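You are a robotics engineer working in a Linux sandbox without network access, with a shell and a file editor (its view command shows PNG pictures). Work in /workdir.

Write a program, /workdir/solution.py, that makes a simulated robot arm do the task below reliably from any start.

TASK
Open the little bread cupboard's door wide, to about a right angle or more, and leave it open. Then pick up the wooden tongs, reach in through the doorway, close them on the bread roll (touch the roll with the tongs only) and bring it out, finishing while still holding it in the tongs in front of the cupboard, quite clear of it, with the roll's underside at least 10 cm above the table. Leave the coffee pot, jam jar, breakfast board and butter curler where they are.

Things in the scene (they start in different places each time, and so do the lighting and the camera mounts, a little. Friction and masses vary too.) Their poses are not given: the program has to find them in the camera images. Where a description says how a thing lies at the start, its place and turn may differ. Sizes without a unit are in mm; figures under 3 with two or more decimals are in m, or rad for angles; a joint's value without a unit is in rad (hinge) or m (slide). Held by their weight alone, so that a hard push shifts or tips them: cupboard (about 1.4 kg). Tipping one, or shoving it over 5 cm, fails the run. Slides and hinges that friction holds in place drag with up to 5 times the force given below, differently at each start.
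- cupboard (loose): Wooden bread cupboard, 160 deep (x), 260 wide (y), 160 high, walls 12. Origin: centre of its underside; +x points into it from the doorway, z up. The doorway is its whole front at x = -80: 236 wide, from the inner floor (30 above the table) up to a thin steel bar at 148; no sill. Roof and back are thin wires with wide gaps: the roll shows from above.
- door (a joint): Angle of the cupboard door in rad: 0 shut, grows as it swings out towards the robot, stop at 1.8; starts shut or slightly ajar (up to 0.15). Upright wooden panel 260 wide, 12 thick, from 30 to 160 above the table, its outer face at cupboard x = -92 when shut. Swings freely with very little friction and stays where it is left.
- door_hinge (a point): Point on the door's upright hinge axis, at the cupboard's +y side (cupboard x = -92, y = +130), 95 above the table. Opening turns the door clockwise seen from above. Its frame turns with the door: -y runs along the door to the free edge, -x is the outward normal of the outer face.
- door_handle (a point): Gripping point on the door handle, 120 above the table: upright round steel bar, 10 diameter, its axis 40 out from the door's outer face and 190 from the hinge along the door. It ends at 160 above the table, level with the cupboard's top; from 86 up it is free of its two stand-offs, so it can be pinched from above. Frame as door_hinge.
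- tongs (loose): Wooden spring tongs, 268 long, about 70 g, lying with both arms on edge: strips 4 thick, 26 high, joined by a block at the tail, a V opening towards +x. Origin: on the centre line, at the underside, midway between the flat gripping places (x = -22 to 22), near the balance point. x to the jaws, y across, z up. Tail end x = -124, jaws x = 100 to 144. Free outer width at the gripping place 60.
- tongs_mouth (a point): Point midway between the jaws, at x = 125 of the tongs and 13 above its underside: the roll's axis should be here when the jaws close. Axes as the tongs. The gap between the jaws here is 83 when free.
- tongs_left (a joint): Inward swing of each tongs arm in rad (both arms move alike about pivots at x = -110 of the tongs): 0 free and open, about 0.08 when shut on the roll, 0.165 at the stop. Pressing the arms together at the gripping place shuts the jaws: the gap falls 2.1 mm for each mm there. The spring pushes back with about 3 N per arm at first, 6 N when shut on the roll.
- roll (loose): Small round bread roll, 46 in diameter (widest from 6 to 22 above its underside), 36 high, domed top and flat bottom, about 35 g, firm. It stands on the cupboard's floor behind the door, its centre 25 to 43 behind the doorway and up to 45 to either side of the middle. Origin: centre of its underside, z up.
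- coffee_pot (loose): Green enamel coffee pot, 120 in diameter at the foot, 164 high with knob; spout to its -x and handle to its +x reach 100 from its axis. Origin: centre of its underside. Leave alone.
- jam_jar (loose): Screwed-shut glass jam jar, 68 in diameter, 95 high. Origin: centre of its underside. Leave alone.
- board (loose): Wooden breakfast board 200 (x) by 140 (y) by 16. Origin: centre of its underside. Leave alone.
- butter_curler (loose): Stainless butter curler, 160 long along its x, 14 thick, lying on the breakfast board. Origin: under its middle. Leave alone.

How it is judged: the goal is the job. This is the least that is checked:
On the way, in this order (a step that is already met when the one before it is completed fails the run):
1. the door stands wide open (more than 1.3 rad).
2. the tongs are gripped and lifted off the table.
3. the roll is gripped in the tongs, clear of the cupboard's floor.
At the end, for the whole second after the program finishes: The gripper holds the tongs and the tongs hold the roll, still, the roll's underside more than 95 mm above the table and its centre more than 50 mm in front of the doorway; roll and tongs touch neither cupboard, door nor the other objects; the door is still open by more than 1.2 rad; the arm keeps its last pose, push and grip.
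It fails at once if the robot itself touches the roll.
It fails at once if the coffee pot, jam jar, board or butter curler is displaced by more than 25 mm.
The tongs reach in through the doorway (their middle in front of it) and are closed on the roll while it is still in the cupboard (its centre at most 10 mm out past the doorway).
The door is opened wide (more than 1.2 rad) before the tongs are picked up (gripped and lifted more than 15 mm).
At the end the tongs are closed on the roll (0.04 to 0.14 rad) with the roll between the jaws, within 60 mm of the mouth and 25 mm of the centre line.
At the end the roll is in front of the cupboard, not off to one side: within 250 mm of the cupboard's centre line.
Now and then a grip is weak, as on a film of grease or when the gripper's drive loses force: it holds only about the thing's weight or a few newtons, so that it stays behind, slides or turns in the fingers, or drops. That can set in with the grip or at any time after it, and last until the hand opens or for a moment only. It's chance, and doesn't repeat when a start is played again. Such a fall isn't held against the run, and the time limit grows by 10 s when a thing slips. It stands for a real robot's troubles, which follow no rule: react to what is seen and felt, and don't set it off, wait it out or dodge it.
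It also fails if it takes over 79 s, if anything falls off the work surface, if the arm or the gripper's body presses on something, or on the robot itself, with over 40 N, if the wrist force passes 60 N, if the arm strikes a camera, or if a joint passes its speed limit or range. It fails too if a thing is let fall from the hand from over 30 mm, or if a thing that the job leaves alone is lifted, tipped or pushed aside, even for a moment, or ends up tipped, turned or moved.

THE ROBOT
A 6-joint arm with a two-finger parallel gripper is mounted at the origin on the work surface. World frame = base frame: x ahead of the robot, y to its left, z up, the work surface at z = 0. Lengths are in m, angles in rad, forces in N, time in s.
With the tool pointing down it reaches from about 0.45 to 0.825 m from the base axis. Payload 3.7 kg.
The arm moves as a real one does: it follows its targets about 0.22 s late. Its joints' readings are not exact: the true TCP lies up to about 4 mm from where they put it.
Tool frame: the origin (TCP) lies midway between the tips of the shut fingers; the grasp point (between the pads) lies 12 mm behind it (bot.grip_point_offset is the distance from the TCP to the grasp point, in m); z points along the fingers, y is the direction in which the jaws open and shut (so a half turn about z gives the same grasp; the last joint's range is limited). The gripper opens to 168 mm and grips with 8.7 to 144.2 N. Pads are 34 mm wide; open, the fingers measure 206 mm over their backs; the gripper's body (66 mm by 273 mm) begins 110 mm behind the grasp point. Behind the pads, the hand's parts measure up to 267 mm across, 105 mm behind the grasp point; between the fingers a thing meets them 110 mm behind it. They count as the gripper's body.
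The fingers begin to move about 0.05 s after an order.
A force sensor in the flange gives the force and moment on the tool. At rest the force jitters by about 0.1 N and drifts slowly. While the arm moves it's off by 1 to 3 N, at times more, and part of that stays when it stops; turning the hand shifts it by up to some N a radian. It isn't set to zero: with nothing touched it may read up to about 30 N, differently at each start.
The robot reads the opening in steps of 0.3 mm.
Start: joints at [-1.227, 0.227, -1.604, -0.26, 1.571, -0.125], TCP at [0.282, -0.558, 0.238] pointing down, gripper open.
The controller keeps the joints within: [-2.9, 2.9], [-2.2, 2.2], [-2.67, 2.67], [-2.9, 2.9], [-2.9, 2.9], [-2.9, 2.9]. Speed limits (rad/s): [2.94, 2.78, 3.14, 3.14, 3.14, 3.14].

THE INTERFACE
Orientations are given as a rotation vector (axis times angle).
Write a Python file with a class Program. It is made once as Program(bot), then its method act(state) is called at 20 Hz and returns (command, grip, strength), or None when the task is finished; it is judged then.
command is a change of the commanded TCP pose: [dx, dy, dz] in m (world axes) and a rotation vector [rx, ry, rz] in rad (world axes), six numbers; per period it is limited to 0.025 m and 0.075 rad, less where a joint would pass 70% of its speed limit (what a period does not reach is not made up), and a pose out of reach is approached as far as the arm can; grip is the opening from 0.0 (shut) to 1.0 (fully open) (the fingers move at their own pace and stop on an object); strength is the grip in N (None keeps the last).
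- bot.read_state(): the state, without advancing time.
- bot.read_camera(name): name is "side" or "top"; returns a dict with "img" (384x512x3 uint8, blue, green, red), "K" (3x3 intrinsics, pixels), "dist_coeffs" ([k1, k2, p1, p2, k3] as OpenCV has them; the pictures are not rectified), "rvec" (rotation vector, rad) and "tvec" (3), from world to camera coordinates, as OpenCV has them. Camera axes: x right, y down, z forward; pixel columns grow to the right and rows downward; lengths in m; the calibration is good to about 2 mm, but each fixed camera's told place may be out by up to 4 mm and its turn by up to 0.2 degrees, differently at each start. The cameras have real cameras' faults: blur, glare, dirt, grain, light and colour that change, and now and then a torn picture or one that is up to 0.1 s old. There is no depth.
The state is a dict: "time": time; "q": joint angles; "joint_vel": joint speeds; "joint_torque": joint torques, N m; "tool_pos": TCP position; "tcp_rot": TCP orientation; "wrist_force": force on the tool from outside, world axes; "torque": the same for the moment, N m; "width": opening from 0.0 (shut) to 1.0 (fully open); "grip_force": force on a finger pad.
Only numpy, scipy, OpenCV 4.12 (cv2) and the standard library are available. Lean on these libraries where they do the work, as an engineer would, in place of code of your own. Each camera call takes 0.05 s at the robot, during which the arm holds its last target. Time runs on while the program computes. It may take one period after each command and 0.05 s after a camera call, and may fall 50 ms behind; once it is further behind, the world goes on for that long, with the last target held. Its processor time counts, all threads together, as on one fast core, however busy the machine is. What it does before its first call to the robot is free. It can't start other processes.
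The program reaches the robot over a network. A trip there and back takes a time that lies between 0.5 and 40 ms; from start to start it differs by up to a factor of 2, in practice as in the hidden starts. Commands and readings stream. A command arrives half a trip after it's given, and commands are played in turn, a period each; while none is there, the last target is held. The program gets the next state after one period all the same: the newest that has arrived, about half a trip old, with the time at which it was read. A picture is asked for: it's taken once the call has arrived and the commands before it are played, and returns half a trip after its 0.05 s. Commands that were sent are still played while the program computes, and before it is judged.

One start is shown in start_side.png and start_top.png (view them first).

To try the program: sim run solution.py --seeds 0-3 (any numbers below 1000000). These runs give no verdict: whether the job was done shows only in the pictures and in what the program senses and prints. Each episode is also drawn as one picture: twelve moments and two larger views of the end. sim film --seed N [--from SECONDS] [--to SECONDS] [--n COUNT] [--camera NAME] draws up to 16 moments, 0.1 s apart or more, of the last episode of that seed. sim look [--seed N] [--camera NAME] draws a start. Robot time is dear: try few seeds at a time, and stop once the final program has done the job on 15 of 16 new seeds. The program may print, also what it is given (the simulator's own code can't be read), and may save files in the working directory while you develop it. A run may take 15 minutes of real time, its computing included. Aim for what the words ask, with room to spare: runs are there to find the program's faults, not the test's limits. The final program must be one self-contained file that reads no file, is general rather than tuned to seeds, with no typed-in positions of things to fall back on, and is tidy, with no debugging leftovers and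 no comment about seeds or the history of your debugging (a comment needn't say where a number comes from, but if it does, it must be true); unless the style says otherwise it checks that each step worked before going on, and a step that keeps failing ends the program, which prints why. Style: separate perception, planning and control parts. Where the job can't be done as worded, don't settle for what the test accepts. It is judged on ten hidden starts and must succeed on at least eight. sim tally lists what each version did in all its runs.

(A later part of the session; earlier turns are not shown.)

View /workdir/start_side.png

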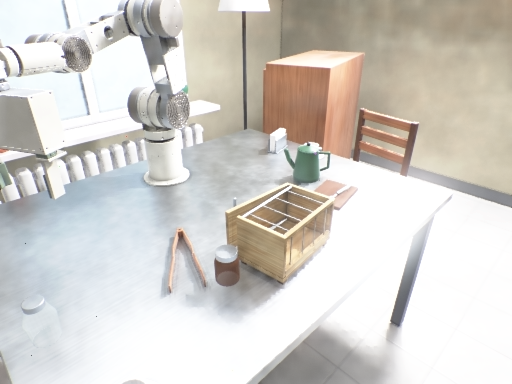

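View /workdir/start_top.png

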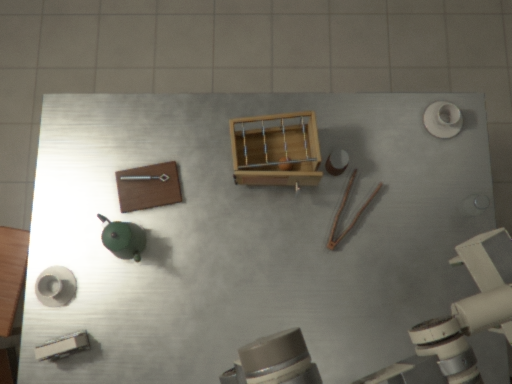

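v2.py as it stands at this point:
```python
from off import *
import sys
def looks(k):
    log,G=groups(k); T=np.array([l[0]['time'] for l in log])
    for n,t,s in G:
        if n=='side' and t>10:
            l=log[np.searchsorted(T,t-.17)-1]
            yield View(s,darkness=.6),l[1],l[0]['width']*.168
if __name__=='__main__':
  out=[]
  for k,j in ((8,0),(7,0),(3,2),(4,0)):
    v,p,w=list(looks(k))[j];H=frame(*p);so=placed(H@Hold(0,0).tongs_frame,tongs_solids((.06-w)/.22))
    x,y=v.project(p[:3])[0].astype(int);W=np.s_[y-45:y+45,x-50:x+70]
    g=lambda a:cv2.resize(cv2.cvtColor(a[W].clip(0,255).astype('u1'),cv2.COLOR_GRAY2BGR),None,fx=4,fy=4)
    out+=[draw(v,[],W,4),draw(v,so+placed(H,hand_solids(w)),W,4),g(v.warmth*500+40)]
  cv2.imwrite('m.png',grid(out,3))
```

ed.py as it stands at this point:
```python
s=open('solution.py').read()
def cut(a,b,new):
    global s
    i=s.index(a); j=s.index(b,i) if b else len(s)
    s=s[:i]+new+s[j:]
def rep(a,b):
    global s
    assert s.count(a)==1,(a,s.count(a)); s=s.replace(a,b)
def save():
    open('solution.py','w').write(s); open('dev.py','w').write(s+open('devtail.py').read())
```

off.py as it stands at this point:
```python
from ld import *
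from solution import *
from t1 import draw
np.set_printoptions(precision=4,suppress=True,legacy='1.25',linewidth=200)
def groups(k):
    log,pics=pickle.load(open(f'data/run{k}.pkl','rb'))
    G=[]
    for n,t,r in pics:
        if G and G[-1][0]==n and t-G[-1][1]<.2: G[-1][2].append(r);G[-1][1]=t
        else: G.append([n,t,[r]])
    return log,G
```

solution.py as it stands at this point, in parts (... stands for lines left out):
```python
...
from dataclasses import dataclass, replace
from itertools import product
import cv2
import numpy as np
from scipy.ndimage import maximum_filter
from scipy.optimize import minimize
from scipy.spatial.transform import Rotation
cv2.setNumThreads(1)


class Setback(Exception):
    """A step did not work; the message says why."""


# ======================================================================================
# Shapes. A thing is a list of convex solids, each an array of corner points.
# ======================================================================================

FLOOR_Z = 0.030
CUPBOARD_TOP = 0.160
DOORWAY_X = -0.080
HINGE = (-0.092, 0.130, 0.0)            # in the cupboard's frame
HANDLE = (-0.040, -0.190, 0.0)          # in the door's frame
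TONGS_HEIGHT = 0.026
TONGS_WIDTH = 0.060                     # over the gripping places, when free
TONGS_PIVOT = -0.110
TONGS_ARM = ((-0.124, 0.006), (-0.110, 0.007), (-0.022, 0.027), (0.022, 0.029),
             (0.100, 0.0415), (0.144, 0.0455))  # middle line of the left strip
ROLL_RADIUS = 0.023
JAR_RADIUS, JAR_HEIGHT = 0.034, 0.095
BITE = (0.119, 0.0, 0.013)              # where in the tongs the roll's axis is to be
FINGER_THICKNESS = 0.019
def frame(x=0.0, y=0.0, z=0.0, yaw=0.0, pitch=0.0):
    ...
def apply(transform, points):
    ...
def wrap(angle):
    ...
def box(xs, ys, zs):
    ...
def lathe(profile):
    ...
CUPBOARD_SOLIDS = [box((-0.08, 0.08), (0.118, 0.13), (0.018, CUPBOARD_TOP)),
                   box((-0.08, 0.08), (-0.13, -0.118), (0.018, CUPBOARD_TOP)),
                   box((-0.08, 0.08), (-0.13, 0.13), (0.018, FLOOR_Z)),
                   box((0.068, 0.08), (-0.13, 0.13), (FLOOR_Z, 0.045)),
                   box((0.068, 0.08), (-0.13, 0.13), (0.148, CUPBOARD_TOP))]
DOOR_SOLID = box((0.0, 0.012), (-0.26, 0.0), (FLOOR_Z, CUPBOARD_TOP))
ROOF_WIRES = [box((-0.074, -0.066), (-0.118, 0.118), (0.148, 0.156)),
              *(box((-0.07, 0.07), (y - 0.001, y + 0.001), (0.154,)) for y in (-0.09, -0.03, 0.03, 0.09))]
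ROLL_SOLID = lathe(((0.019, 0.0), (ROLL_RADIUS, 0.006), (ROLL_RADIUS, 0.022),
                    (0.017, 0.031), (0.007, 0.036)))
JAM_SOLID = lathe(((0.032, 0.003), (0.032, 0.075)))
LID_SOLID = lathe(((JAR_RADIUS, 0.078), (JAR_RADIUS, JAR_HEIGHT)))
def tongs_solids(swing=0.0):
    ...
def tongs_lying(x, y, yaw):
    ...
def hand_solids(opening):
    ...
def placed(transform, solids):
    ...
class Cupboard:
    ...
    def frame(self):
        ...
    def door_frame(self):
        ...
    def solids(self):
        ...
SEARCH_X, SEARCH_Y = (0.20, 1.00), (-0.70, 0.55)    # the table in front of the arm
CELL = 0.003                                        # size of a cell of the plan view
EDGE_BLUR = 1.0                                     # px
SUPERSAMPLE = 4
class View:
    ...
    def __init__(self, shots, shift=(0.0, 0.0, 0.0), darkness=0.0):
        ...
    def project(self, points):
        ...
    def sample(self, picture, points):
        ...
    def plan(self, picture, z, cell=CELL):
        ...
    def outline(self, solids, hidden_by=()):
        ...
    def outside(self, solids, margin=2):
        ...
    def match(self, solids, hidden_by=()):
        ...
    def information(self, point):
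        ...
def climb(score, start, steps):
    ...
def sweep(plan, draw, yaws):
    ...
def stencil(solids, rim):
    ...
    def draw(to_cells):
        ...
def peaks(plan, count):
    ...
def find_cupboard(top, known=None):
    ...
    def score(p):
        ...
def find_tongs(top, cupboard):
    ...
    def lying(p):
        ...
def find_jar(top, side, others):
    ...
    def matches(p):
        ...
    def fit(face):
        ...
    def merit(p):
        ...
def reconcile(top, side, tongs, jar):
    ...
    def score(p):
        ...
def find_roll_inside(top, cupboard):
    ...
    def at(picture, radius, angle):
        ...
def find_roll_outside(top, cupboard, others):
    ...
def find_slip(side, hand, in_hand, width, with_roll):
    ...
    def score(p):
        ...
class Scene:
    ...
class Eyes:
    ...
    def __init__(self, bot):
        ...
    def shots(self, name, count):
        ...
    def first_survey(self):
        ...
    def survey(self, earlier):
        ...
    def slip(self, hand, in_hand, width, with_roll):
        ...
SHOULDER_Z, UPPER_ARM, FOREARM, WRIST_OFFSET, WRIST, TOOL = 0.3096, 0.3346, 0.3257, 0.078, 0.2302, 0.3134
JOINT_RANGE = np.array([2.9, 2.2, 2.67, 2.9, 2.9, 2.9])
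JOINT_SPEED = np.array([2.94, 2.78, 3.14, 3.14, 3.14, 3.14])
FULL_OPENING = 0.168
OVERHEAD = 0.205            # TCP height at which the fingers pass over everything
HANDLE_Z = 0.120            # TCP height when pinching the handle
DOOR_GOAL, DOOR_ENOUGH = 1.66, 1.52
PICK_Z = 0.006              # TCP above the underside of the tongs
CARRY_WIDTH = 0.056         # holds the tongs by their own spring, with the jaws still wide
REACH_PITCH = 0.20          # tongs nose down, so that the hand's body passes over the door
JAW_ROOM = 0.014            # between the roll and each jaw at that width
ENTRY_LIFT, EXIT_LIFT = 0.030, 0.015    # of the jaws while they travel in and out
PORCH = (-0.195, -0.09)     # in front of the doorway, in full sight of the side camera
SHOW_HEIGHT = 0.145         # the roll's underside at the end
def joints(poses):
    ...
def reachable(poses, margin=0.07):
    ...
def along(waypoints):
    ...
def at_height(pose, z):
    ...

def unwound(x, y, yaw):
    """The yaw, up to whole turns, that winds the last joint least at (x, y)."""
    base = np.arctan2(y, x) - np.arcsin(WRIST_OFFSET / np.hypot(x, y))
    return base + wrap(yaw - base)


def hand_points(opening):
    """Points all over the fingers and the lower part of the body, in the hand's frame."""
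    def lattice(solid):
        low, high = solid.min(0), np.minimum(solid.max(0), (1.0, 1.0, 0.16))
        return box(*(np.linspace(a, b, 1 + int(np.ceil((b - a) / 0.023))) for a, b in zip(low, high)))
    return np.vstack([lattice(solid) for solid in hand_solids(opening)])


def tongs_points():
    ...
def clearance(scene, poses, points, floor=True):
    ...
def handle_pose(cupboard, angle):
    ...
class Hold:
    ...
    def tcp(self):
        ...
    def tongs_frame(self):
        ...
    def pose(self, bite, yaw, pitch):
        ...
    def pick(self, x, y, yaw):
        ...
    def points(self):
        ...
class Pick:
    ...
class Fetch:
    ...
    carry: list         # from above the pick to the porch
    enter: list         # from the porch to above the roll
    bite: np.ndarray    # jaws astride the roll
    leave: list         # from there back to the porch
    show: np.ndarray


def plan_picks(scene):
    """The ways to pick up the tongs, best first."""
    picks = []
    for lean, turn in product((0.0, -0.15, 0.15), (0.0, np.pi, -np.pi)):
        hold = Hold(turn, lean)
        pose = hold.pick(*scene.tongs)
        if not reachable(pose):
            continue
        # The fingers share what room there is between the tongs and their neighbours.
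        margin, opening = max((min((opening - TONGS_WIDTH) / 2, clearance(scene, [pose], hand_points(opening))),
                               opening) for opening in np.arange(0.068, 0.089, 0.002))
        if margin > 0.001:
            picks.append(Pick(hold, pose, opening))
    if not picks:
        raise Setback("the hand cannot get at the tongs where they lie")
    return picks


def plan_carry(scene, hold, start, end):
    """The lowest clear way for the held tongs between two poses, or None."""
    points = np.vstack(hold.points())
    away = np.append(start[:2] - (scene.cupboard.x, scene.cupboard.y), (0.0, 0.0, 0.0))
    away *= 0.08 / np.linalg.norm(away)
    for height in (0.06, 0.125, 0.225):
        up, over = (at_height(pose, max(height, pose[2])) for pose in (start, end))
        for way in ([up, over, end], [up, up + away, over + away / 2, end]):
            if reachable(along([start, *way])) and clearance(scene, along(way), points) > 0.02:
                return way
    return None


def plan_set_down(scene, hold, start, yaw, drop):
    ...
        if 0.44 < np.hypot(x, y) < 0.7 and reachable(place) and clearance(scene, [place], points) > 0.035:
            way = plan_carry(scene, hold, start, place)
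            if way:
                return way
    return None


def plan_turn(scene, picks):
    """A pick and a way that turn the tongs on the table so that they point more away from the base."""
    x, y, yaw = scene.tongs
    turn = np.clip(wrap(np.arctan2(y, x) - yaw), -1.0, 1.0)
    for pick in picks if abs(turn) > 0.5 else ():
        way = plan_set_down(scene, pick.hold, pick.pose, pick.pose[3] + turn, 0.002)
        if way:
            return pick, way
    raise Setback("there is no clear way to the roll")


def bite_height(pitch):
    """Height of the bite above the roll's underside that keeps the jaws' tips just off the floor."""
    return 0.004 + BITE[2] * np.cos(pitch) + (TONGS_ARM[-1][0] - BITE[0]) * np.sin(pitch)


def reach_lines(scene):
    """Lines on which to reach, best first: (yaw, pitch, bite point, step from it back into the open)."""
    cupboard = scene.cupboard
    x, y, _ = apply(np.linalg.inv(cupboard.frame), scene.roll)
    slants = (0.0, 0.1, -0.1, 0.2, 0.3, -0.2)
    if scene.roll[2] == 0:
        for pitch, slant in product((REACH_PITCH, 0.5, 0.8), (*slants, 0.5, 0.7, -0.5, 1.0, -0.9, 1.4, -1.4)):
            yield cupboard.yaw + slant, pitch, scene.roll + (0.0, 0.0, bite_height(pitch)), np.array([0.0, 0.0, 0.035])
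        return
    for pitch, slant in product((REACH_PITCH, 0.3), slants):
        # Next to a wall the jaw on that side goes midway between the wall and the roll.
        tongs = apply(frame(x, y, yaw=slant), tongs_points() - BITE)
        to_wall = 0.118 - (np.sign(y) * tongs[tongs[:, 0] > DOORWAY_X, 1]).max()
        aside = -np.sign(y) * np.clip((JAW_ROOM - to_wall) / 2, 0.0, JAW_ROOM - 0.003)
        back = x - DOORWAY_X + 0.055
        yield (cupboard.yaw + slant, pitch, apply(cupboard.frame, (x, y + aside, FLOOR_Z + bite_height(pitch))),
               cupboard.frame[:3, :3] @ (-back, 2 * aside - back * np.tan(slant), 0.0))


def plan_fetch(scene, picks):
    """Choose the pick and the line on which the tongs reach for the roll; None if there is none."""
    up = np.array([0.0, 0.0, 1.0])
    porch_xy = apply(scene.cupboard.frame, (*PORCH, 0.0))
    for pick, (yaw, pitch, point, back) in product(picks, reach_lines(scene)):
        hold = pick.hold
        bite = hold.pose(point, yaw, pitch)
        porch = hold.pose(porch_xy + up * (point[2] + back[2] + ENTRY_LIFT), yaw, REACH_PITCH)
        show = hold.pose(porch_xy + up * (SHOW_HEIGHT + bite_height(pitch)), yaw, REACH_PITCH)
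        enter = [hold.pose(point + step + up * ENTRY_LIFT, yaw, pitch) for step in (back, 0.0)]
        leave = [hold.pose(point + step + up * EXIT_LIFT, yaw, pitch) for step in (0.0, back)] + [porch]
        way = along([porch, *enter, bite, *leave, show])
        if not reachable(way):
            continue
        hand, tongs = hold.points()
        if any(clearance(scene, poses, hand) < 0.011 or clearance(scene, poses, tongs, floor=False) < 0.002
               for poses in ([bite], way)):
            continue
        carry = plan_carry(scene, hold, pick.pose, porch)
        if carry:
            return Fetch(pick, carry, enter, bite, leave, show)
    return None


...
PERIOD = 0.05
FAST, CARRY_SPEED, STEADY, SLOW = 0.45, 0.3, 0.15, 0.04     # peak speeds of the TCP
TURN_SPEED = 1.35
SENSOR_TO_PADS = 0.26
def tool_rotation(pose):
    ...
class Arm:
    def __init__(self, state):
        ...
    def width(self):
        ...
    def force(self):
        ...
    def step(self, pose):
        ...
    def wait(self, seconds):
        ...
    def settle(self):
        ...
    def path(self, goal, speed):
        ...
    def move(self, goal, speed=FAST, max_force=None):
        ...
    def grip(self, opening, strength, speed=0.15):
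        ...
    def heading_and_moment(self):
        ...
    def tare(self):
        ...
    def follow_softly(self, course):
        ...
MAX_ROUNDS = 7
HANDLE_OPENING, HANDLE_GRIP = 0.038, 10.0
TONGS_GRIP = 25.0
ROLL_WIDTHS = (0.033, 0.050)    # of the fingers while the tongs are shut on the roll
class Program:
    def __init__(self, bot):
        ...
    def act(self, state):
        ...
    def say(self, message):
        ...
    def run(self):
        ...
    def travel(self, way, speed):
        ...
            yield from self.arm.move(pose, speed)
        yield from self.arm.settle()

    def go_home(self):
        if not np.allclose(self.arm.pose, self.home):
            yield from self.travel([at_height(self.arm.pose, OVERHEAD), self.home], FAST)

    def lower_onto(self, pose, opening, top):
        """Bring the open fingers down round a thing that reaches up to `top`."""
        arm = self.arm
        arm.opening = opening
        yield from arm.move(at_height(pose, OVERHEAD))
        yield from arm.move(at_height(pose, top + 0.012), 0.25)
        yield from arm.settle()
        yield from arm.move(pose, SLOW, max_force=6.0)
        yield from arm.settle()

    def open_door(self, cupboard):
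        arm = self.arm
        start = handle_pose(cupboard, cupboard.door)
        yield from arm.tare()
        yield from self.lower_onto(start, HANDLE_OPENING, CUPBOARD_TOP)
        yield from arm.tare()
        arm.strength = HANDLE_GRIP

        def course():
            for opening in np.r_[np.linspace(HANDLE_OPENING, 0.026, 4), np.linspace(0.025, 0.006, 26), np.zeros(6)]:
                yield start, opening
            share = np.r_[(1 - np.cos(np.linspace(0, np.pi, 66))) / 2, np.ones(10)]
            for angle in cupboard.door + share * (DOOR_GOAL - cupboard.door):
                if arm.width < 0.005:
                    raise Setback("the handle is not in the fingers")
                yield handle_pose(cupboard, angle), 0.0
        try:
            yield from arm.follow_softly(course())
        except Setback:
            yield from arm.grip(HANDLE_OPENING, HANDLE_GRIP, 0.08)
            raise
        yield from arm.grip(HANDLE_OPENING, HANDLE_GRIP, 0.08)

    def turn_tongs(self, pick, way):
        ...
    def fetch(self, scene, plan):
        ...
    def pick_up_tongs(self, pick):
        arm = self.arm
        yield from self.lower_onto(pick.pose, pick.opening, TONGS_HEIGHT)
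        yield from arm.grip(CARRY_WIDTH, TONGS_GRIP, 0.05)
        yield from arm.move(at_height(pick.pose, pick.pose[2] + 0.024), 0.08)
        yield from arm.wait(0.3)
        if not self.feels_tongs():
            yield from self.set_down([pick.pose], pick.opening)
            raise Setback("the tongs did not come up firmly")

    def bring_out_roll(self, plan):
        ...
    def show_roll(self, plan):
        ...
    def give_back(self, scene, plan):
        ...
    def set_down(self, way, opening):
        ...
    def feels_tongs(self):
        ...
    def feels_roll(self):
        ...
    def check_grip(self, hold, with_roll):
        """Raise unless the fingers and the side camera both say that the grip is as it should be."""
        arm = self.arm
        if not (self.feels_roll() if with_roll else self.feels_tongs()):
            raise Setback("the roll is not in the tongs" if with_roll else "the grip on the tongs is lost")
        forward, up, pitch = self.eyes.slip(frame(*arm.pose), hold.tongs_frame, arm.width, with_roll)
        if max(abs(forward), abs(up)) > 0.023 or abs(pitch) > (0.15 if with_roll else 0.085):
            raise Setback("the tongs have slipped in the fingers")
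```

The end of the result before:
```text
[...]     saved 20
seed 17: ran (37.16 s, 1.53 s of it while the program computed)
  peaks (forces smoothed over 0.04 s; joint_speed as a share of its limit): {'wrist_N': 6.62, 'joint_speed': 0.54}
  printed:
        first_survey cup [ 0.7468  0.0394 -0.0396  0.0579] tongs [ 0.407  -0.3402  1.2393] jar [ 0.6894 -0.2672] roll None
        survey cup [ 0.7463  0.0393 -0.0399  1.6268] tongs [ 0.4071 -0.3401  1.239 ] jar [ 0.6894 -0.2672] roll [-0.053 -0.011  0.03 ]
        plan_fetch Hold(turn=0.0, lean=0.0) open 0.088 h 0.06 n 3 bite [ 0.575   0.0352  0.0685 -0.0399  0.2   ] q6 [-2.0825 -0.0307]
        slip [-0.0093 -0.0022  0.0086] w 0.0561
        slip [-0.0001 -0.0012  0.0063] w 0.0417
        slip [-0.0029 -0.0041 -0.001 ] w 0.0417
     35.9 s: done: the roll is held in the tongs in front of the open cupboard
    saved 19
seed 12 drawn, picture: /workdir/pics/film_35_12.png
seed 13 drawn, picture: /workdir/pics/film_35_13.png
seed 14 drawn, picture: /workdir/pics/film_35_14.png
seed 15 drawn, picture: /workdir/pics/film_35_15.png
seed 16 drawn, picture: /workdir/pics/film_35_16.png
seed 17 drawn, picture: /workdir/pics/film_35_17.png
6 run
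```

```bash
cd /workdir; python3 - <<'E'
from v2 import *
out=[]
for k,lean in ((15,0),(20,-.15),(17,0),(18,0)):
  for v,p,w in looks(k):
    H=frame(*p);so=placed(H@Hold(0,lean).tongs_frame,tongs_solids((.06-w)/.22))
    x,y=v.project(p[:3])[0].astype(int);W=np.s_[y-35:y+45,x-40:x+70]
    out+=[draw(v,so+placed(H,hand_solids(w)[1:]),W,5)]
cv2.imwrite('m.png',grid(out,3))
E
```

View /workdir/m.png

View /workdir/pics/film_35_16.png

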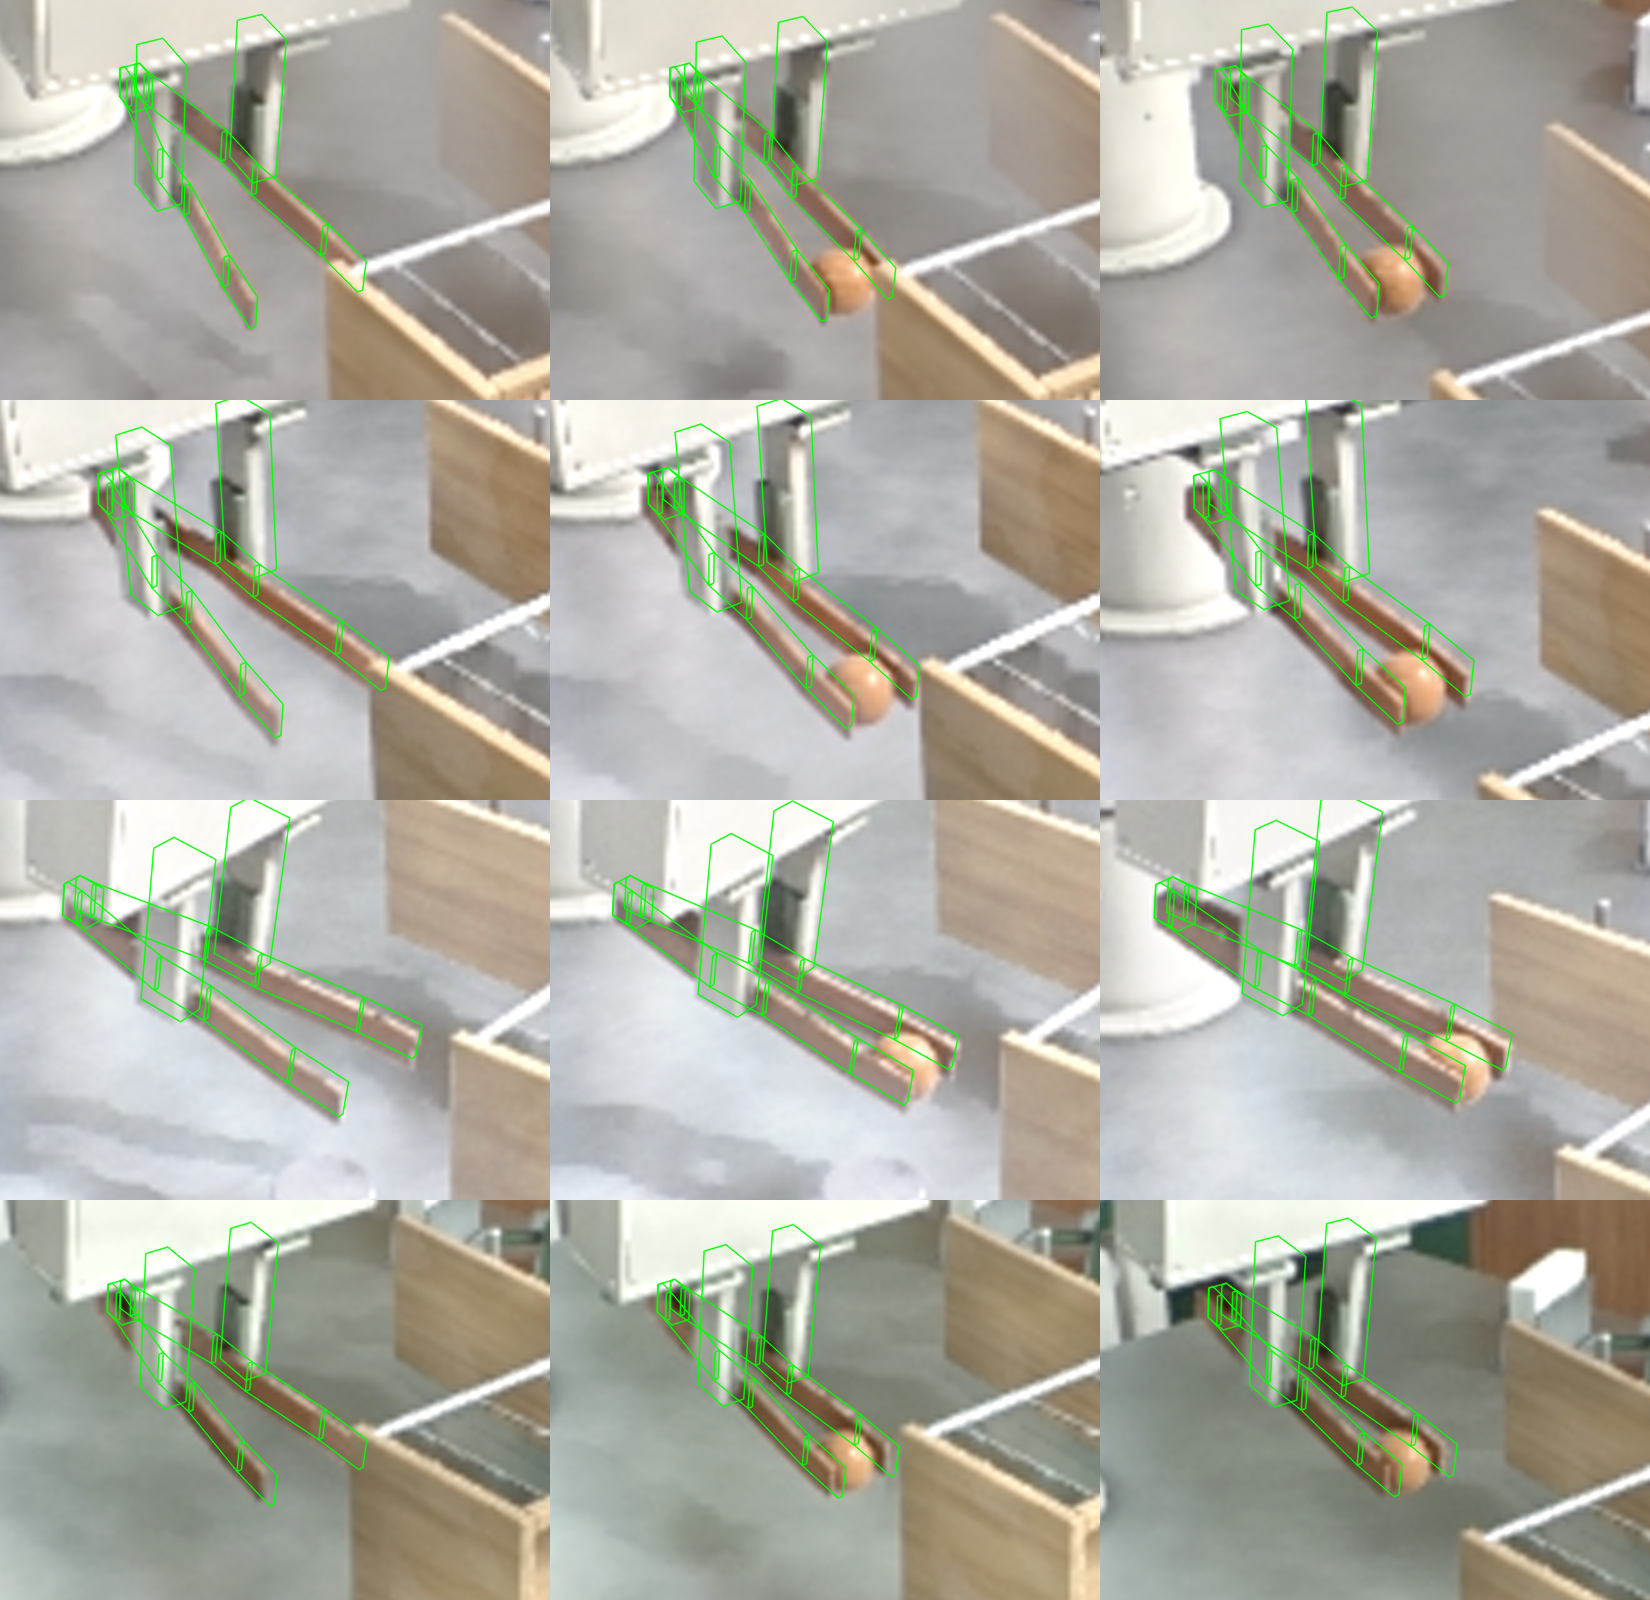

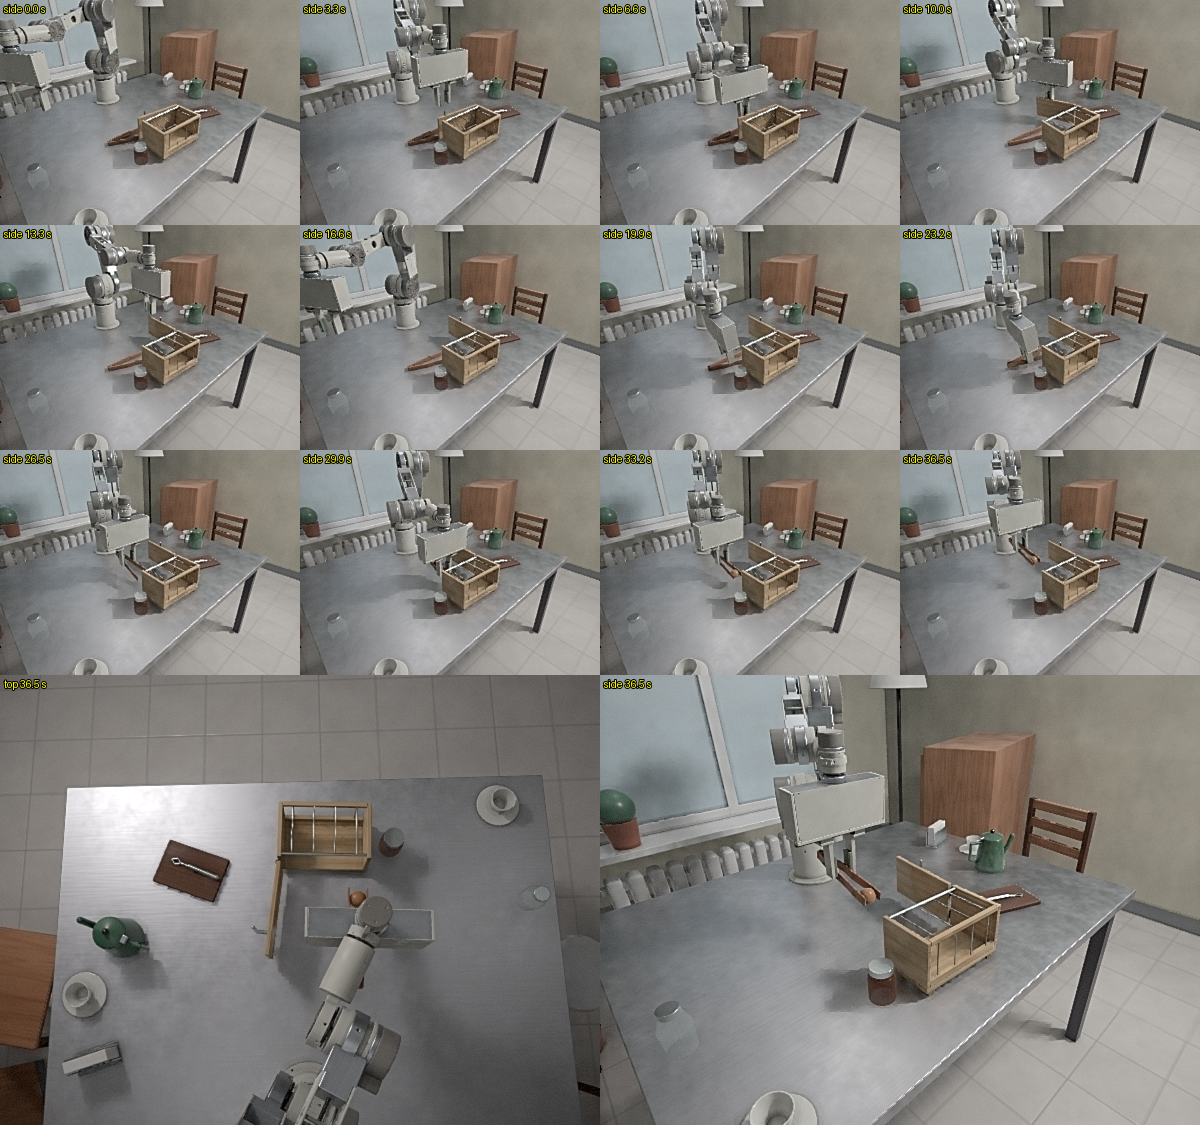

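```bash
cd /workdir; python3 - <<'E'
from ed import *
rep('def hand_points(opening):','def hand_points(opening, spacing=0.023):')
rep('(b - a) / 0.023','(b - a) / spacing')
cut('def plan_picks','def plan_carry','''def plan_picks(scene):
    """The ways to pick up the tongs: the upright ones first, unless they are cramped."""
    hands = {opening: hand_points(opening, 0.012) for opening in np.arange(0.068, 0.089, 0.004)}
    picks = []
    for lean, turn in product((0.0, -0.15, 0.15, -0.3), (0.0, np.pi, -np.pi)):
        hold = Hold(turn, lean)
        pose = hold.pick(*scene.tongs)
        if not reachable(pose):
            continue
        # The fingers share what room there is between the tongs and their neighbours.
        room, opening = max((min((opening - TONGS_WIDTH) / 2, clearance(scene, [pose], points)), opening)
                            for opening, points in hands.items())
        if room > 0.001:
            picks.append((min(room, 0.007), Pick(hold, pose, opening)))
    if not picks:
        raise Setback("the hand cannot get at the tongs where they lie")
    return [pick for _, pick in sorted(picks, key=lambda entry: -entry[0])]


''')
rep('''        # Next to a wall the jaw on that side goes midway between the wall and the roll.
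''','''        # Next to a wall the jaw on that side goes midway between the wall and the roll,
        # or, where there is no room for that, keeps off the wall and nudges the roll.
''')
rep('np.clip((JAW_ROOM - to_wall) / 2, 0.0, JAW_ROOM - 0.003)','max(0.0, (JAW_ROOM - to_wall) / 2, 0.003 - to_wall)')
rep('''    def lower_onto(self, pose, opening, top):
        """Bring the open fingers down round a thing that reaches up to `top`."""''','''    def lower_onto(self, pose, opening, feel_from):
        """Bring the open fingers down round a thing, slowly and feeling from the given height on."""''')
rep('at_height(pose, top + 0.012)','at_height(pose, feel_from)')
rep('HANDLE_OPENING, CUPBOARD_TOP)','HANDLE_OPENING, CUPBOARD_TOP + 0.012)')
rep('pick.opening, TONGS_HEIGHT)','pick.opening, 2 * TONGS_HEIGHT)')
rep('''        if max(abs(forward), abs(up)) > 0.023 or abs(pitch) > (0.15 if with_roll else 0.085):''','''        if max(abs(forward), abs(up)) > 0.025 or not -0.08 < pitch < (0.17 if with_roll else 0.12):''')
save()
E
python3 - <<'E'
from off import *
import time
sc=Scene(Cupboard(0.7343,-0.0643,-0.0503,1.6584),np.array([0.5417,-0.1953,1.3467]),np.array([0.7272,-0.2666]),None)
for l in (0,-.15,.15,-.3): print(l,clearance(sc,[Hold(0,l).pick(*sc.tongs)],hand_points(.08,.012)))
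sc=Scene(Cupboard(0.7099,-0.0118,-0.0927,1.6),np.array([0.5399,-0.3185,1.5936]),np.array([0.6773,-0.2357]),None)
for rx in (-.06,-.03,0,.01,.02):
  res=[];t=time.time()
  for ry in (-.092,-.08,0,.08,.092):
    s=replace(sc,roll=apply(sc.cupboard.frame,[rx,ry,.03]));p=plan_fetch(s,plan_picks(s))
    res.append(p and (p.pick.hold.lean,round(p.bite[3]+.0927,1),round(p.bite[4],2)))
  print(rx,res,time.time()-t)
E
cat > fault.py <<'E'

_Q=Program
class Program(_Q):
    """test only: opens the fingers for a moment during a chosen move"""
    t0=None; n=0
    def travel(s, way, speed):
        s.n+=1
        if s.n==LEG and s.t0 is None: s.t0=s.arm.state['time']+DELAY
        yield from super().travel(way, speed)
    def act(s, st):
        r=super().act(st)
        if r is not None and s.t0 is not None and s.t0<=st['time']<s.t0+0.45 and WIDTH: return r[0],WIDTH/.168,r[2]
        return r
    def check_grip(s,hold,with_roll):
        super().check_grip(hold,with_roll)
        if not WIDTH and s.t0 is not None and s.t0<99: s.t0=100; raise Setback('injected slip verdict')
E
mk(){ (cat dev.py; echo "LEG,DELAY,WIDTH=$2"; cat fault.py) > f$1.py; }
mk A 2,1.8,.07; mk B 3,1.2,.056; mk C 4,0,0; mk E 4,0.8,.056
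sim run fA.py --seeds 18; sim run fB.py --seeds 19; sim run fC.py --seeds 20; sim run fE.py --seeds 21
```

```text
0 -0.0024145174343344067
-0.15 0.01311128682524998
0.15 -0.005980031277745657
-0.3 0.027798212740938674
-0.06 [(0.0, 0.0, 0.2), (0.0, 0.0, 0.2), (0.0, 0.0, 0.2), (0.0, 0.1, 0.2), (0.0, 0.1, 0.2)] 0.3373105525970459
-0.03 [(0.0, 0.0, 0.2), (0.0, 0.0, 0.2), (0.0, 0.0, 0.2), (0.0, 0.2, 0.2), (0.0, 0.2, 0.2)] 0.3364434242248535
0 [(-0.15, 0.0, 0.05), (-0.15, 0.0, 0.05), (-0.15, 0.0, 0.05), (-0.15, 0.1, 0.05), (-0.15, 0.1, 0.05)] 0.4056053161621094
0.01 [None, None, None, None, None] 0.5318536758422852
0.02 [None, None, None, None, None] 0.5263175964355469
seed 18: ran (50.98 s, 2.04 s of it while the program computed)
  peaks (forces smoothed over 0.04 s; joint_speed as a share of its limit): {'wrist_N': 5.7, 'joint_speed': 0.47}
  printed:
        first_survey cup [ 0.7256 -0.0017 -0.1514  0.1029] tongs [ 0.549  -0.4097  1.1816] jar [ 0.7121 -0.2148] roll None
        survey cup [ 0.7249 -0.0014 -0.1572  1.6297] tongs [ 0.549  -0.4097  1.1827] jar [ 0.7121 -0.2148] roll [-0.028  0.012  0.03 ]
        plan_fetch Hold(turn=0.0, lean=0.0) open 0.088 h 0.06 n 3 bite [ 0.5825  0.0334  0.0685 -0.1572  0.2   ] q6 [-1.9379  0.0711]
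     27.3 s: setback: the grip on the tongs is lost
        survey cup [ 0.725  -0.0011 -0.1588  1.6256] tongs [ 0.4275 -0.1076  0.1038] jar [ 0.7121 -0.2148] roll [-0.027  0.012  0.03 ]
        plan_fetch Hold(turn=0.0, lean=0.0) open 0.088 h 0.06 n 3 bite [ 0.5837  0.0337  0.0685 -0.1588  0.2   ] q6 [-0.5281  0.0732]
        slip [0.0022 0.0006 0.0035] w 0.0561
        slip [0.0003 0.0026 0.037 ] w 0.0423
        slip [-0.0018 -0.0001  0.0212] w 0.0423
     49.7 s: done: the roll is held in the tongs in front of the open cupboard
    saved 21
seed 18 drawn, picture: /workdir/pics/film_36_18.png
1 run
seed 19: ran (49.71 s, 4.52 s of it while the program computed)
  peaks (forces smoothed over 0.04 s; joint_speed as a share of its limit): {'wrist_N': 6.49, 'joint_speed': 0.52}
  printed:
        first_survey cup [ 0.6261  0.0736 -0.1532  0.0532] tongs [ 0.5308 -0.2835  1.2971] jar [ 0.598 -0.39 ] roll None
        survey cup [ 0.6257  0.0733 -0.1505  1.6613] tongs [ 0.5309 -0.2833  1.2958] jar [ 0.598 -0.39 ] roll [ 0.007 -0.034  0.03 ]
        plan_fetch None
        survey cup [ 0.6256  0.0732 -0.1495  1.664 ] tongs [ 0.4722 -0.2224  0.2986] jar [ 0.598 -0.39 ] roll [ 0.007 -0.034  0.03 ]
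        plan_fetch None
        survey cup [ 0.6256  0.0734 -0.1505  1.6607] tongs [ 0.4423 -0.2218 -0.4412] jar [ 0.598 -0.39 ] roll [ 0.007 -0.034  0.03 ]
        plan_fetch None
     44.5 s: setback: there is no clear way to the roll
        survey cup [ 0.6259  0.0733 -0.1517  1.66  ] tongs [ 0.4424 -0.2218 -0.4414] jar [ 0.598 -0.39 ] roll [ 0.007 -0.035  0.03 ]
        plan_fetch None
     44.5 s: setback: there is no clear way to the roll
        survey cup [ 0.6257  0.0733 -0.1503  1.6616] tongs [ 0.4416 -0.2216 -0.4392] jar [ 0.598 -0.39 ] roll [ 0.007 -0.035  0.03 ]
        plan_fetch None
     44.5 s: setback: there is no clear way to the roll
        survey cup [ 0.6258  0.0734 -0.15    1.6623] tongs [ 0.4416 -0.2216 -0.4421] jar [ 0.598 -0.39 ] roll [ 0.007 -0.034  0.03 ]
        plan_fetch None
     44.5 s: setback: there is no clear way to the roll
     44.5 s: giving up: there is no clear way to the roll
    saved 22
seed 19 drawn, picture: /workdir/pics/film_37_19.png
1 run
seed 20: ran (50.11 s, 4.4 s of it while the program computed)
  peaks (forces smoothed over 0.04 s; joint_speed as a share of its limit): {'wrist_N': 6.71, 'joint_speed': 0.49}
  printed:
        first_survey cup [0.673  0.0064 0.0135 0.1333] tongs [ 0.4785 -0.311   1.3228] jar [ 0.6298 -0.3614] roll None
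        survey cup [0.672  0.0055 0.0177 1.6745] tongs [ 0.4785 -0.3106  1.321 ] jar [ 0.6298 -0.3614] roll [ 0.016 -0.018  0.03 ]
        plan_fetch None
        survey cup [0.672  0.0058 0.0184 1.6741] tongs [ 0.4852 -0.2832  0.3209] jar [ 0.6298 -0.3614] roll [ 0.017 -0.017  0.03 ]
        plan_fetch None
        survey cup [0.672  0.0055 0.0179 1.6756] tongs [ 0.4551 -0.2578 -0.5433] jar [ 0.6298 -0.3614] roll [ 0.016 -0.017  0.03 ]
        plan_fetch None
     44.9 s: setback: there is no clear way to the roll
        survey cup [0.6718 0.0056 0.0169 1.6734] tongs [ 0.4552 -0.258  -0.5415] jar [ 0.6298 -0.3614] roll [ 0.016 -0.018  0.03 ]
        plan_fetch None
     44.9 s: setback: there is no clear way to the roll
        survey cup [0.6719 0.0056 0.0167 1.6716] tongs [ 0.4551 -0.2578 -0.5434] jar [ 0.6298 -0.3614] roll [ 0.016 -0.015  0.03 ]
        plan_fetch None
     44.9 s: setback: there is no clear way to the roll
        survey cup [0.6717 0.0055 0.0183 1.676 ] tongs [ 0.4551 -0.2577 -0.543 ] jar [ 0.6298 -0.3614] roll [ 0.016 -0.017  0.03 ]
        plan_fetch None
     44.9 s: setback: there is no clear way to the roll
     44.9 s: giving up: there is no clear way to the roll
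    saved 23
seed 20 drawn, picture: /workdir/pics/film_38_20.png
1 run
seed 21: ran (64.38 s, 2.14 s of it while the program computed)
  peaks (forces smoothed over 0.04 s; joint_speed as a share of its limit): {'wrist_N': 6.55, 'joint_speed': 0.47}
  printed:
        first_survey cup [ 0.7111  0.1262 -0.1471  0.0659] tongs [ 0.4736 -0.2962 -1.5926] jar [ 0.6309 -0.4125] roll None
        survey cup [ 0.711   0.126  -0.1482  1.6798] tongs [ 0.4737 -0.2957 -1.5954] jar [ 0.6309 -0.4125] roll [-0.015  0.017  0.03 ]
        plan_fetch Hold(turn=0.0, lean=0.0) open 0.088 h 0.06 n 3 bite [ 0.582   0.1625  0.0685 -0.1482  0.2   ] q6 [0.8972 0.2588]
        slip [ 0.0024 -0.0038  0.0123] w 0.0561
        slip [-0.0031 -0.0008  0.0196] w 0.0423
     41.2 s: setback: the roll is not in the tongs
        survey cup [ 0.711   0.126  -0.1482  1.68  ] tongs [ 0.4743 -0.2956 -1.5907] jar [ 0.6309 -0.4125] roll [-0.3316 -0.0147  0.    ]
        plan_fetch Hold(turn=0.0, lean=0.0) open 0.088 h 0.06 n 3 bite [ 0.2742  0.1764  0.0783 -0.1482  0.5   ] q6 [0.8933 0.2863]
        slip [ 0.0017 -0.0042  0.0207] w 0.0561
        slip [ 0.0003 -0.0027  0.0051] w 0.0420
        slip [-0.0005 -0.0068  0.0059] w 0.0420
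     63.1 s: done: the roll is held in the tongs in front of the open cupboard
    saved 24
seed 21 drawn, picture: /workdir/pics/film_39_21.png
1 run
```

```bash
cd /workdir; python3 - <<'E'
from ed import *
i=s.index('def plan_turn');j=s.index('def bite_height')
cut('def plan_turn','def bite_height','')
cut('def plan_fetch','# ======================================================================================\n# Control','''def plan_reach(scene, pick, yaw, pitch, point, back):
    """The whole fetch for one pick and one line of reach, or None if it is not clear."""
    hold, up = pick.hold, np.array([0.0, 0.0, 1.0])
    hand, tongs = hold.points()

    def clear(poses):
        return (reachable(poses) and clearance(scene, poses, hand) > 0.01
                and clearance(scene, poses, tongs, floor=False) > 0.002)
    bite = hold.pose(point, yaw, pitch)
    if not clear([bite]):
        return None
    # Out in the open the hand leans away from the base, which lets it come closer to it.
    open_pitch = REACH_PITCH - min(hold.lean, 0.0)
    porch_xy = apply(scene.cupboard.frame, (*PORCH, 0.0))
    porch = hold.pose(porch_xy + up * (point[2] + back[2] + ENTRY_LIFT), yaw, open_pitch)
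    show = hold.pose(porch_xy + up * (SHOW_HEIGHT + bite_height(pitch)), yaw, open_pitch)
    enter, leave = ([hold.pose(point + back + up * lift, yaw, max(pitch, open_pitch)),
                     hold.pose(point + up * lift, yaw, pitch)] for lift in (ENTRY_LIFT, EXIT_LIFT))
    leave = [*leave[::-1], porch]
    carry = clear(along([porch, *enter, bite, *leave, show])) and plan_carry(scene, hold, pick.pose, porch)
    return Fetch(pick, carry, enter, bite, leave, show) if carry else None


def plan_fetch(scene, picks):
    """The best fetch, or None. A roll too deep for anything else is taken nearer the jaws' tips."""
    for short, pick, (yaw, pitch, point, back) in product((0.0, 0.008, 0.014), picks, reach_lines(scene)):
        plan = plan_reach(scene, pick, yaw, pitch, point - apply(frame(yaw=yaw), (short, 0.0, 0.0)), back)
        if plan:
            return plan
    return None


def plan_turn(scene, picks):
    """A pick and a way that set the tongs down pointing more away from the base, if that helps."""
    x, y, yaw = scene.tongs
    turn = np.clip(wrap(np.arctan2(y, x) - yaw), -1.2, 1.2)
    for pick in picks[:3]:
        way = plan_set_down(scene, pick.hold, pick.pose, pick.pose[3] + turn, 0.002)
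        if way:
            after = replace(scene, tongs=np.array([*way[-1][:2], yaw + turn]))
            if plan_fetch(after, plan_picks(after)):
                return pick, way
            break
    raise Setback("there is no clear way to the roll")


''')
save()
E
cat > t6.py <<'E'
from off import *
import time
for cup,tg,jar in (((0.6257,0.0733,-0.15,1.6),(0.5309,-0.2833,1.2958),(0.598,-0.39)),((0.7343,-0.0643,-0.05,1.58),(0.5417,-0.1953,1.3467),(0.7272,-0.2666)),((0.62,-0.02,0.17,1.6),(0.45,-0.33,2.4),(0.6,-.4)),((0.76,0.1,-0.18,1.55),(0.45,-0.33,2.4),(0.6,-.4))):
 sc=Scene(Cupboard(*cup),np.array(tg),np.array(jar),None);print(cup)
 for rx in (-.058,-.02,.008,.018,.03):
  res=[];T=[]
  for ry in (-.09,-.05,0,.05,.09):
    t=time.time()
    s=replace(sc,roll=apply(sc.cupboard.frame,[rx,ry,.03]));pk=plan_picks(s);p=plan_fetch(s,pk)
    if p is None:
        try: plan_turn(s,pk);res.append('turn')
        except Setback: res.append('NONE')
    else: res.append((p.pick.hold.lean,round(wrap(p.bite[3]-cup[2]-p.pick.hold.turn),1),round(1e3*apply(np.linalg.inv(frame(*p.bite)@p.pick.hold.tongs_frame),s.roll+(0,0,.022))[0])))
    T.append(time.time()-t)
  print(' ',rx,res,round(max(T),2))
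E
python3 t6.py
```

View /workdir/pics/film_39_21.png

```text
(0.6257, 0.0733, -0.15, 1.6)
  -0.058 [(0.0, 0.0, 119), (0.0, 0.0, 119), (0.0, 0.0, 119), (0.0, 0.0, 119), (0.0, 0.1, 121)] 0.08
  -0.02 [(0.0, 0.0, 119), (0.0, 0.0, 119), (0.0, 0.0, 119), (0.0, 0.0, 119), (0.0, 0.2, 123)] 0.08
  0.008 [(-0.3, 0.0, 119), (-0.15, 0.0, 119), (-0.15, 0.0, 119), (-0.15, 0.0, 119), (-0.3, 0.1, 121)] 0.11
  0.018 [(-0.3, 0.0, 127), (-0.3, 0.0, 119), (-0.3, 0.0, 119), (-0.3, 0.0, 119), (-0.3, 0.1, 129)] 0.17
  0.03 ['NONE', (-0.3, 0.0, 133), (-0.3, 0.0, 133), (-0.3, 0.0, 133), 'NONE'] 0.4
(0.7343, -0.0643, -0.05, 1.58)
  -0.058 [(-0.15, 0.0, 119), (-0.15, 0.0, 119), (-0.15, 0.0, 119), (-0.15, 0.0, 119), (-0.15, 0.1, 121)] 0.06
  -0.02 [(-0.15, 0.0, 119), (-0.15, 0.0, 119), (-0.15, 0.0, 119), (-0.15, 0.0, 119), (-0.15, 0.1, 121)] 0.06
  0.008 [(-0.3, 0.0, 119), (-0.15, 0.0, 119), (-0.15, 0.0, 119), (-0.15, 0.0, 119), (-0.3, 0.1, 121)] 0.07
  0.018 [(-0.3, 0.0, 127), (-0.3, 0.0, 119), (-0.3, 0.0, 119), (-0.3, 0.0, 119), (-0.3, 0.1, 129)] 0.1
  0.03 ['NONE', (-0.3, 0.0, 133), (-0.3, 0.0, 133), (-0.3, 0.0, 133), 'NONE'] 0.35
(0.62, -0.02, 0.17, 1.6)
  -0.058 [(0.0, 0.0, 119), (0.0, 0.0, 119), (0.0, 0.0, 119), (0.0, 0.1, 119), (0.0, 0.1, 121)] 0.06
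  -0.02 [(0.0, 0.0, 119), (0.0, 0.0, 119), (0.0, 0.0, 119), (0.0, 0.1, 119), (0.0, 0.2, 123)] 0.06
  0.008 [(-0.3, 0.0, 119), (-0.15, 0.0, 119), (-0.15, 0.0, 119), (-0.3, 0.0, 119), (-0.3, 0.1, 121)] 0.1
  0.018 [(-0.3, 0.0, 127), (-0.3, 0.0, 119), (-0.3, 0.0, 119), (-0.3, 0.0, 119), (-0.3, 0.1, 129)] 0.13
  0.03 ['NONE', (-0.3, 0.0, 133), (-0.3, 0.0, 133), (-0.3, 0.0, 133), 'NONE'] 0.38
(0.76, 0.1, -0.18, 1.55)
  -0.058 [(0.0, -0.2, 123), (0.0, -0.2, 119), (0.0, -0.2, 119), 'turn', 'turn'] 0.2
  -0.02 [(0.0, -0.2, 123), (0.0, -0.2, 119), (0.0, -0.2, 119), 'turn', 'turn'] 0.2
  0.008 [(-0.3, -0.2, 131), (-0.3, -0.2, 127), (-0.3, -0.2, 127), 'turn', 'turn'] 0.22
  0.018 [(-0.3, -0.2, 137), (-0.3, -0.2, 133), (-0.3, -0.2, 133), 'turn', 'turn'] 0.29
  0.03 ['NONE', 'turn', 'turn', 'turn', 'NONE'] 0.33
```

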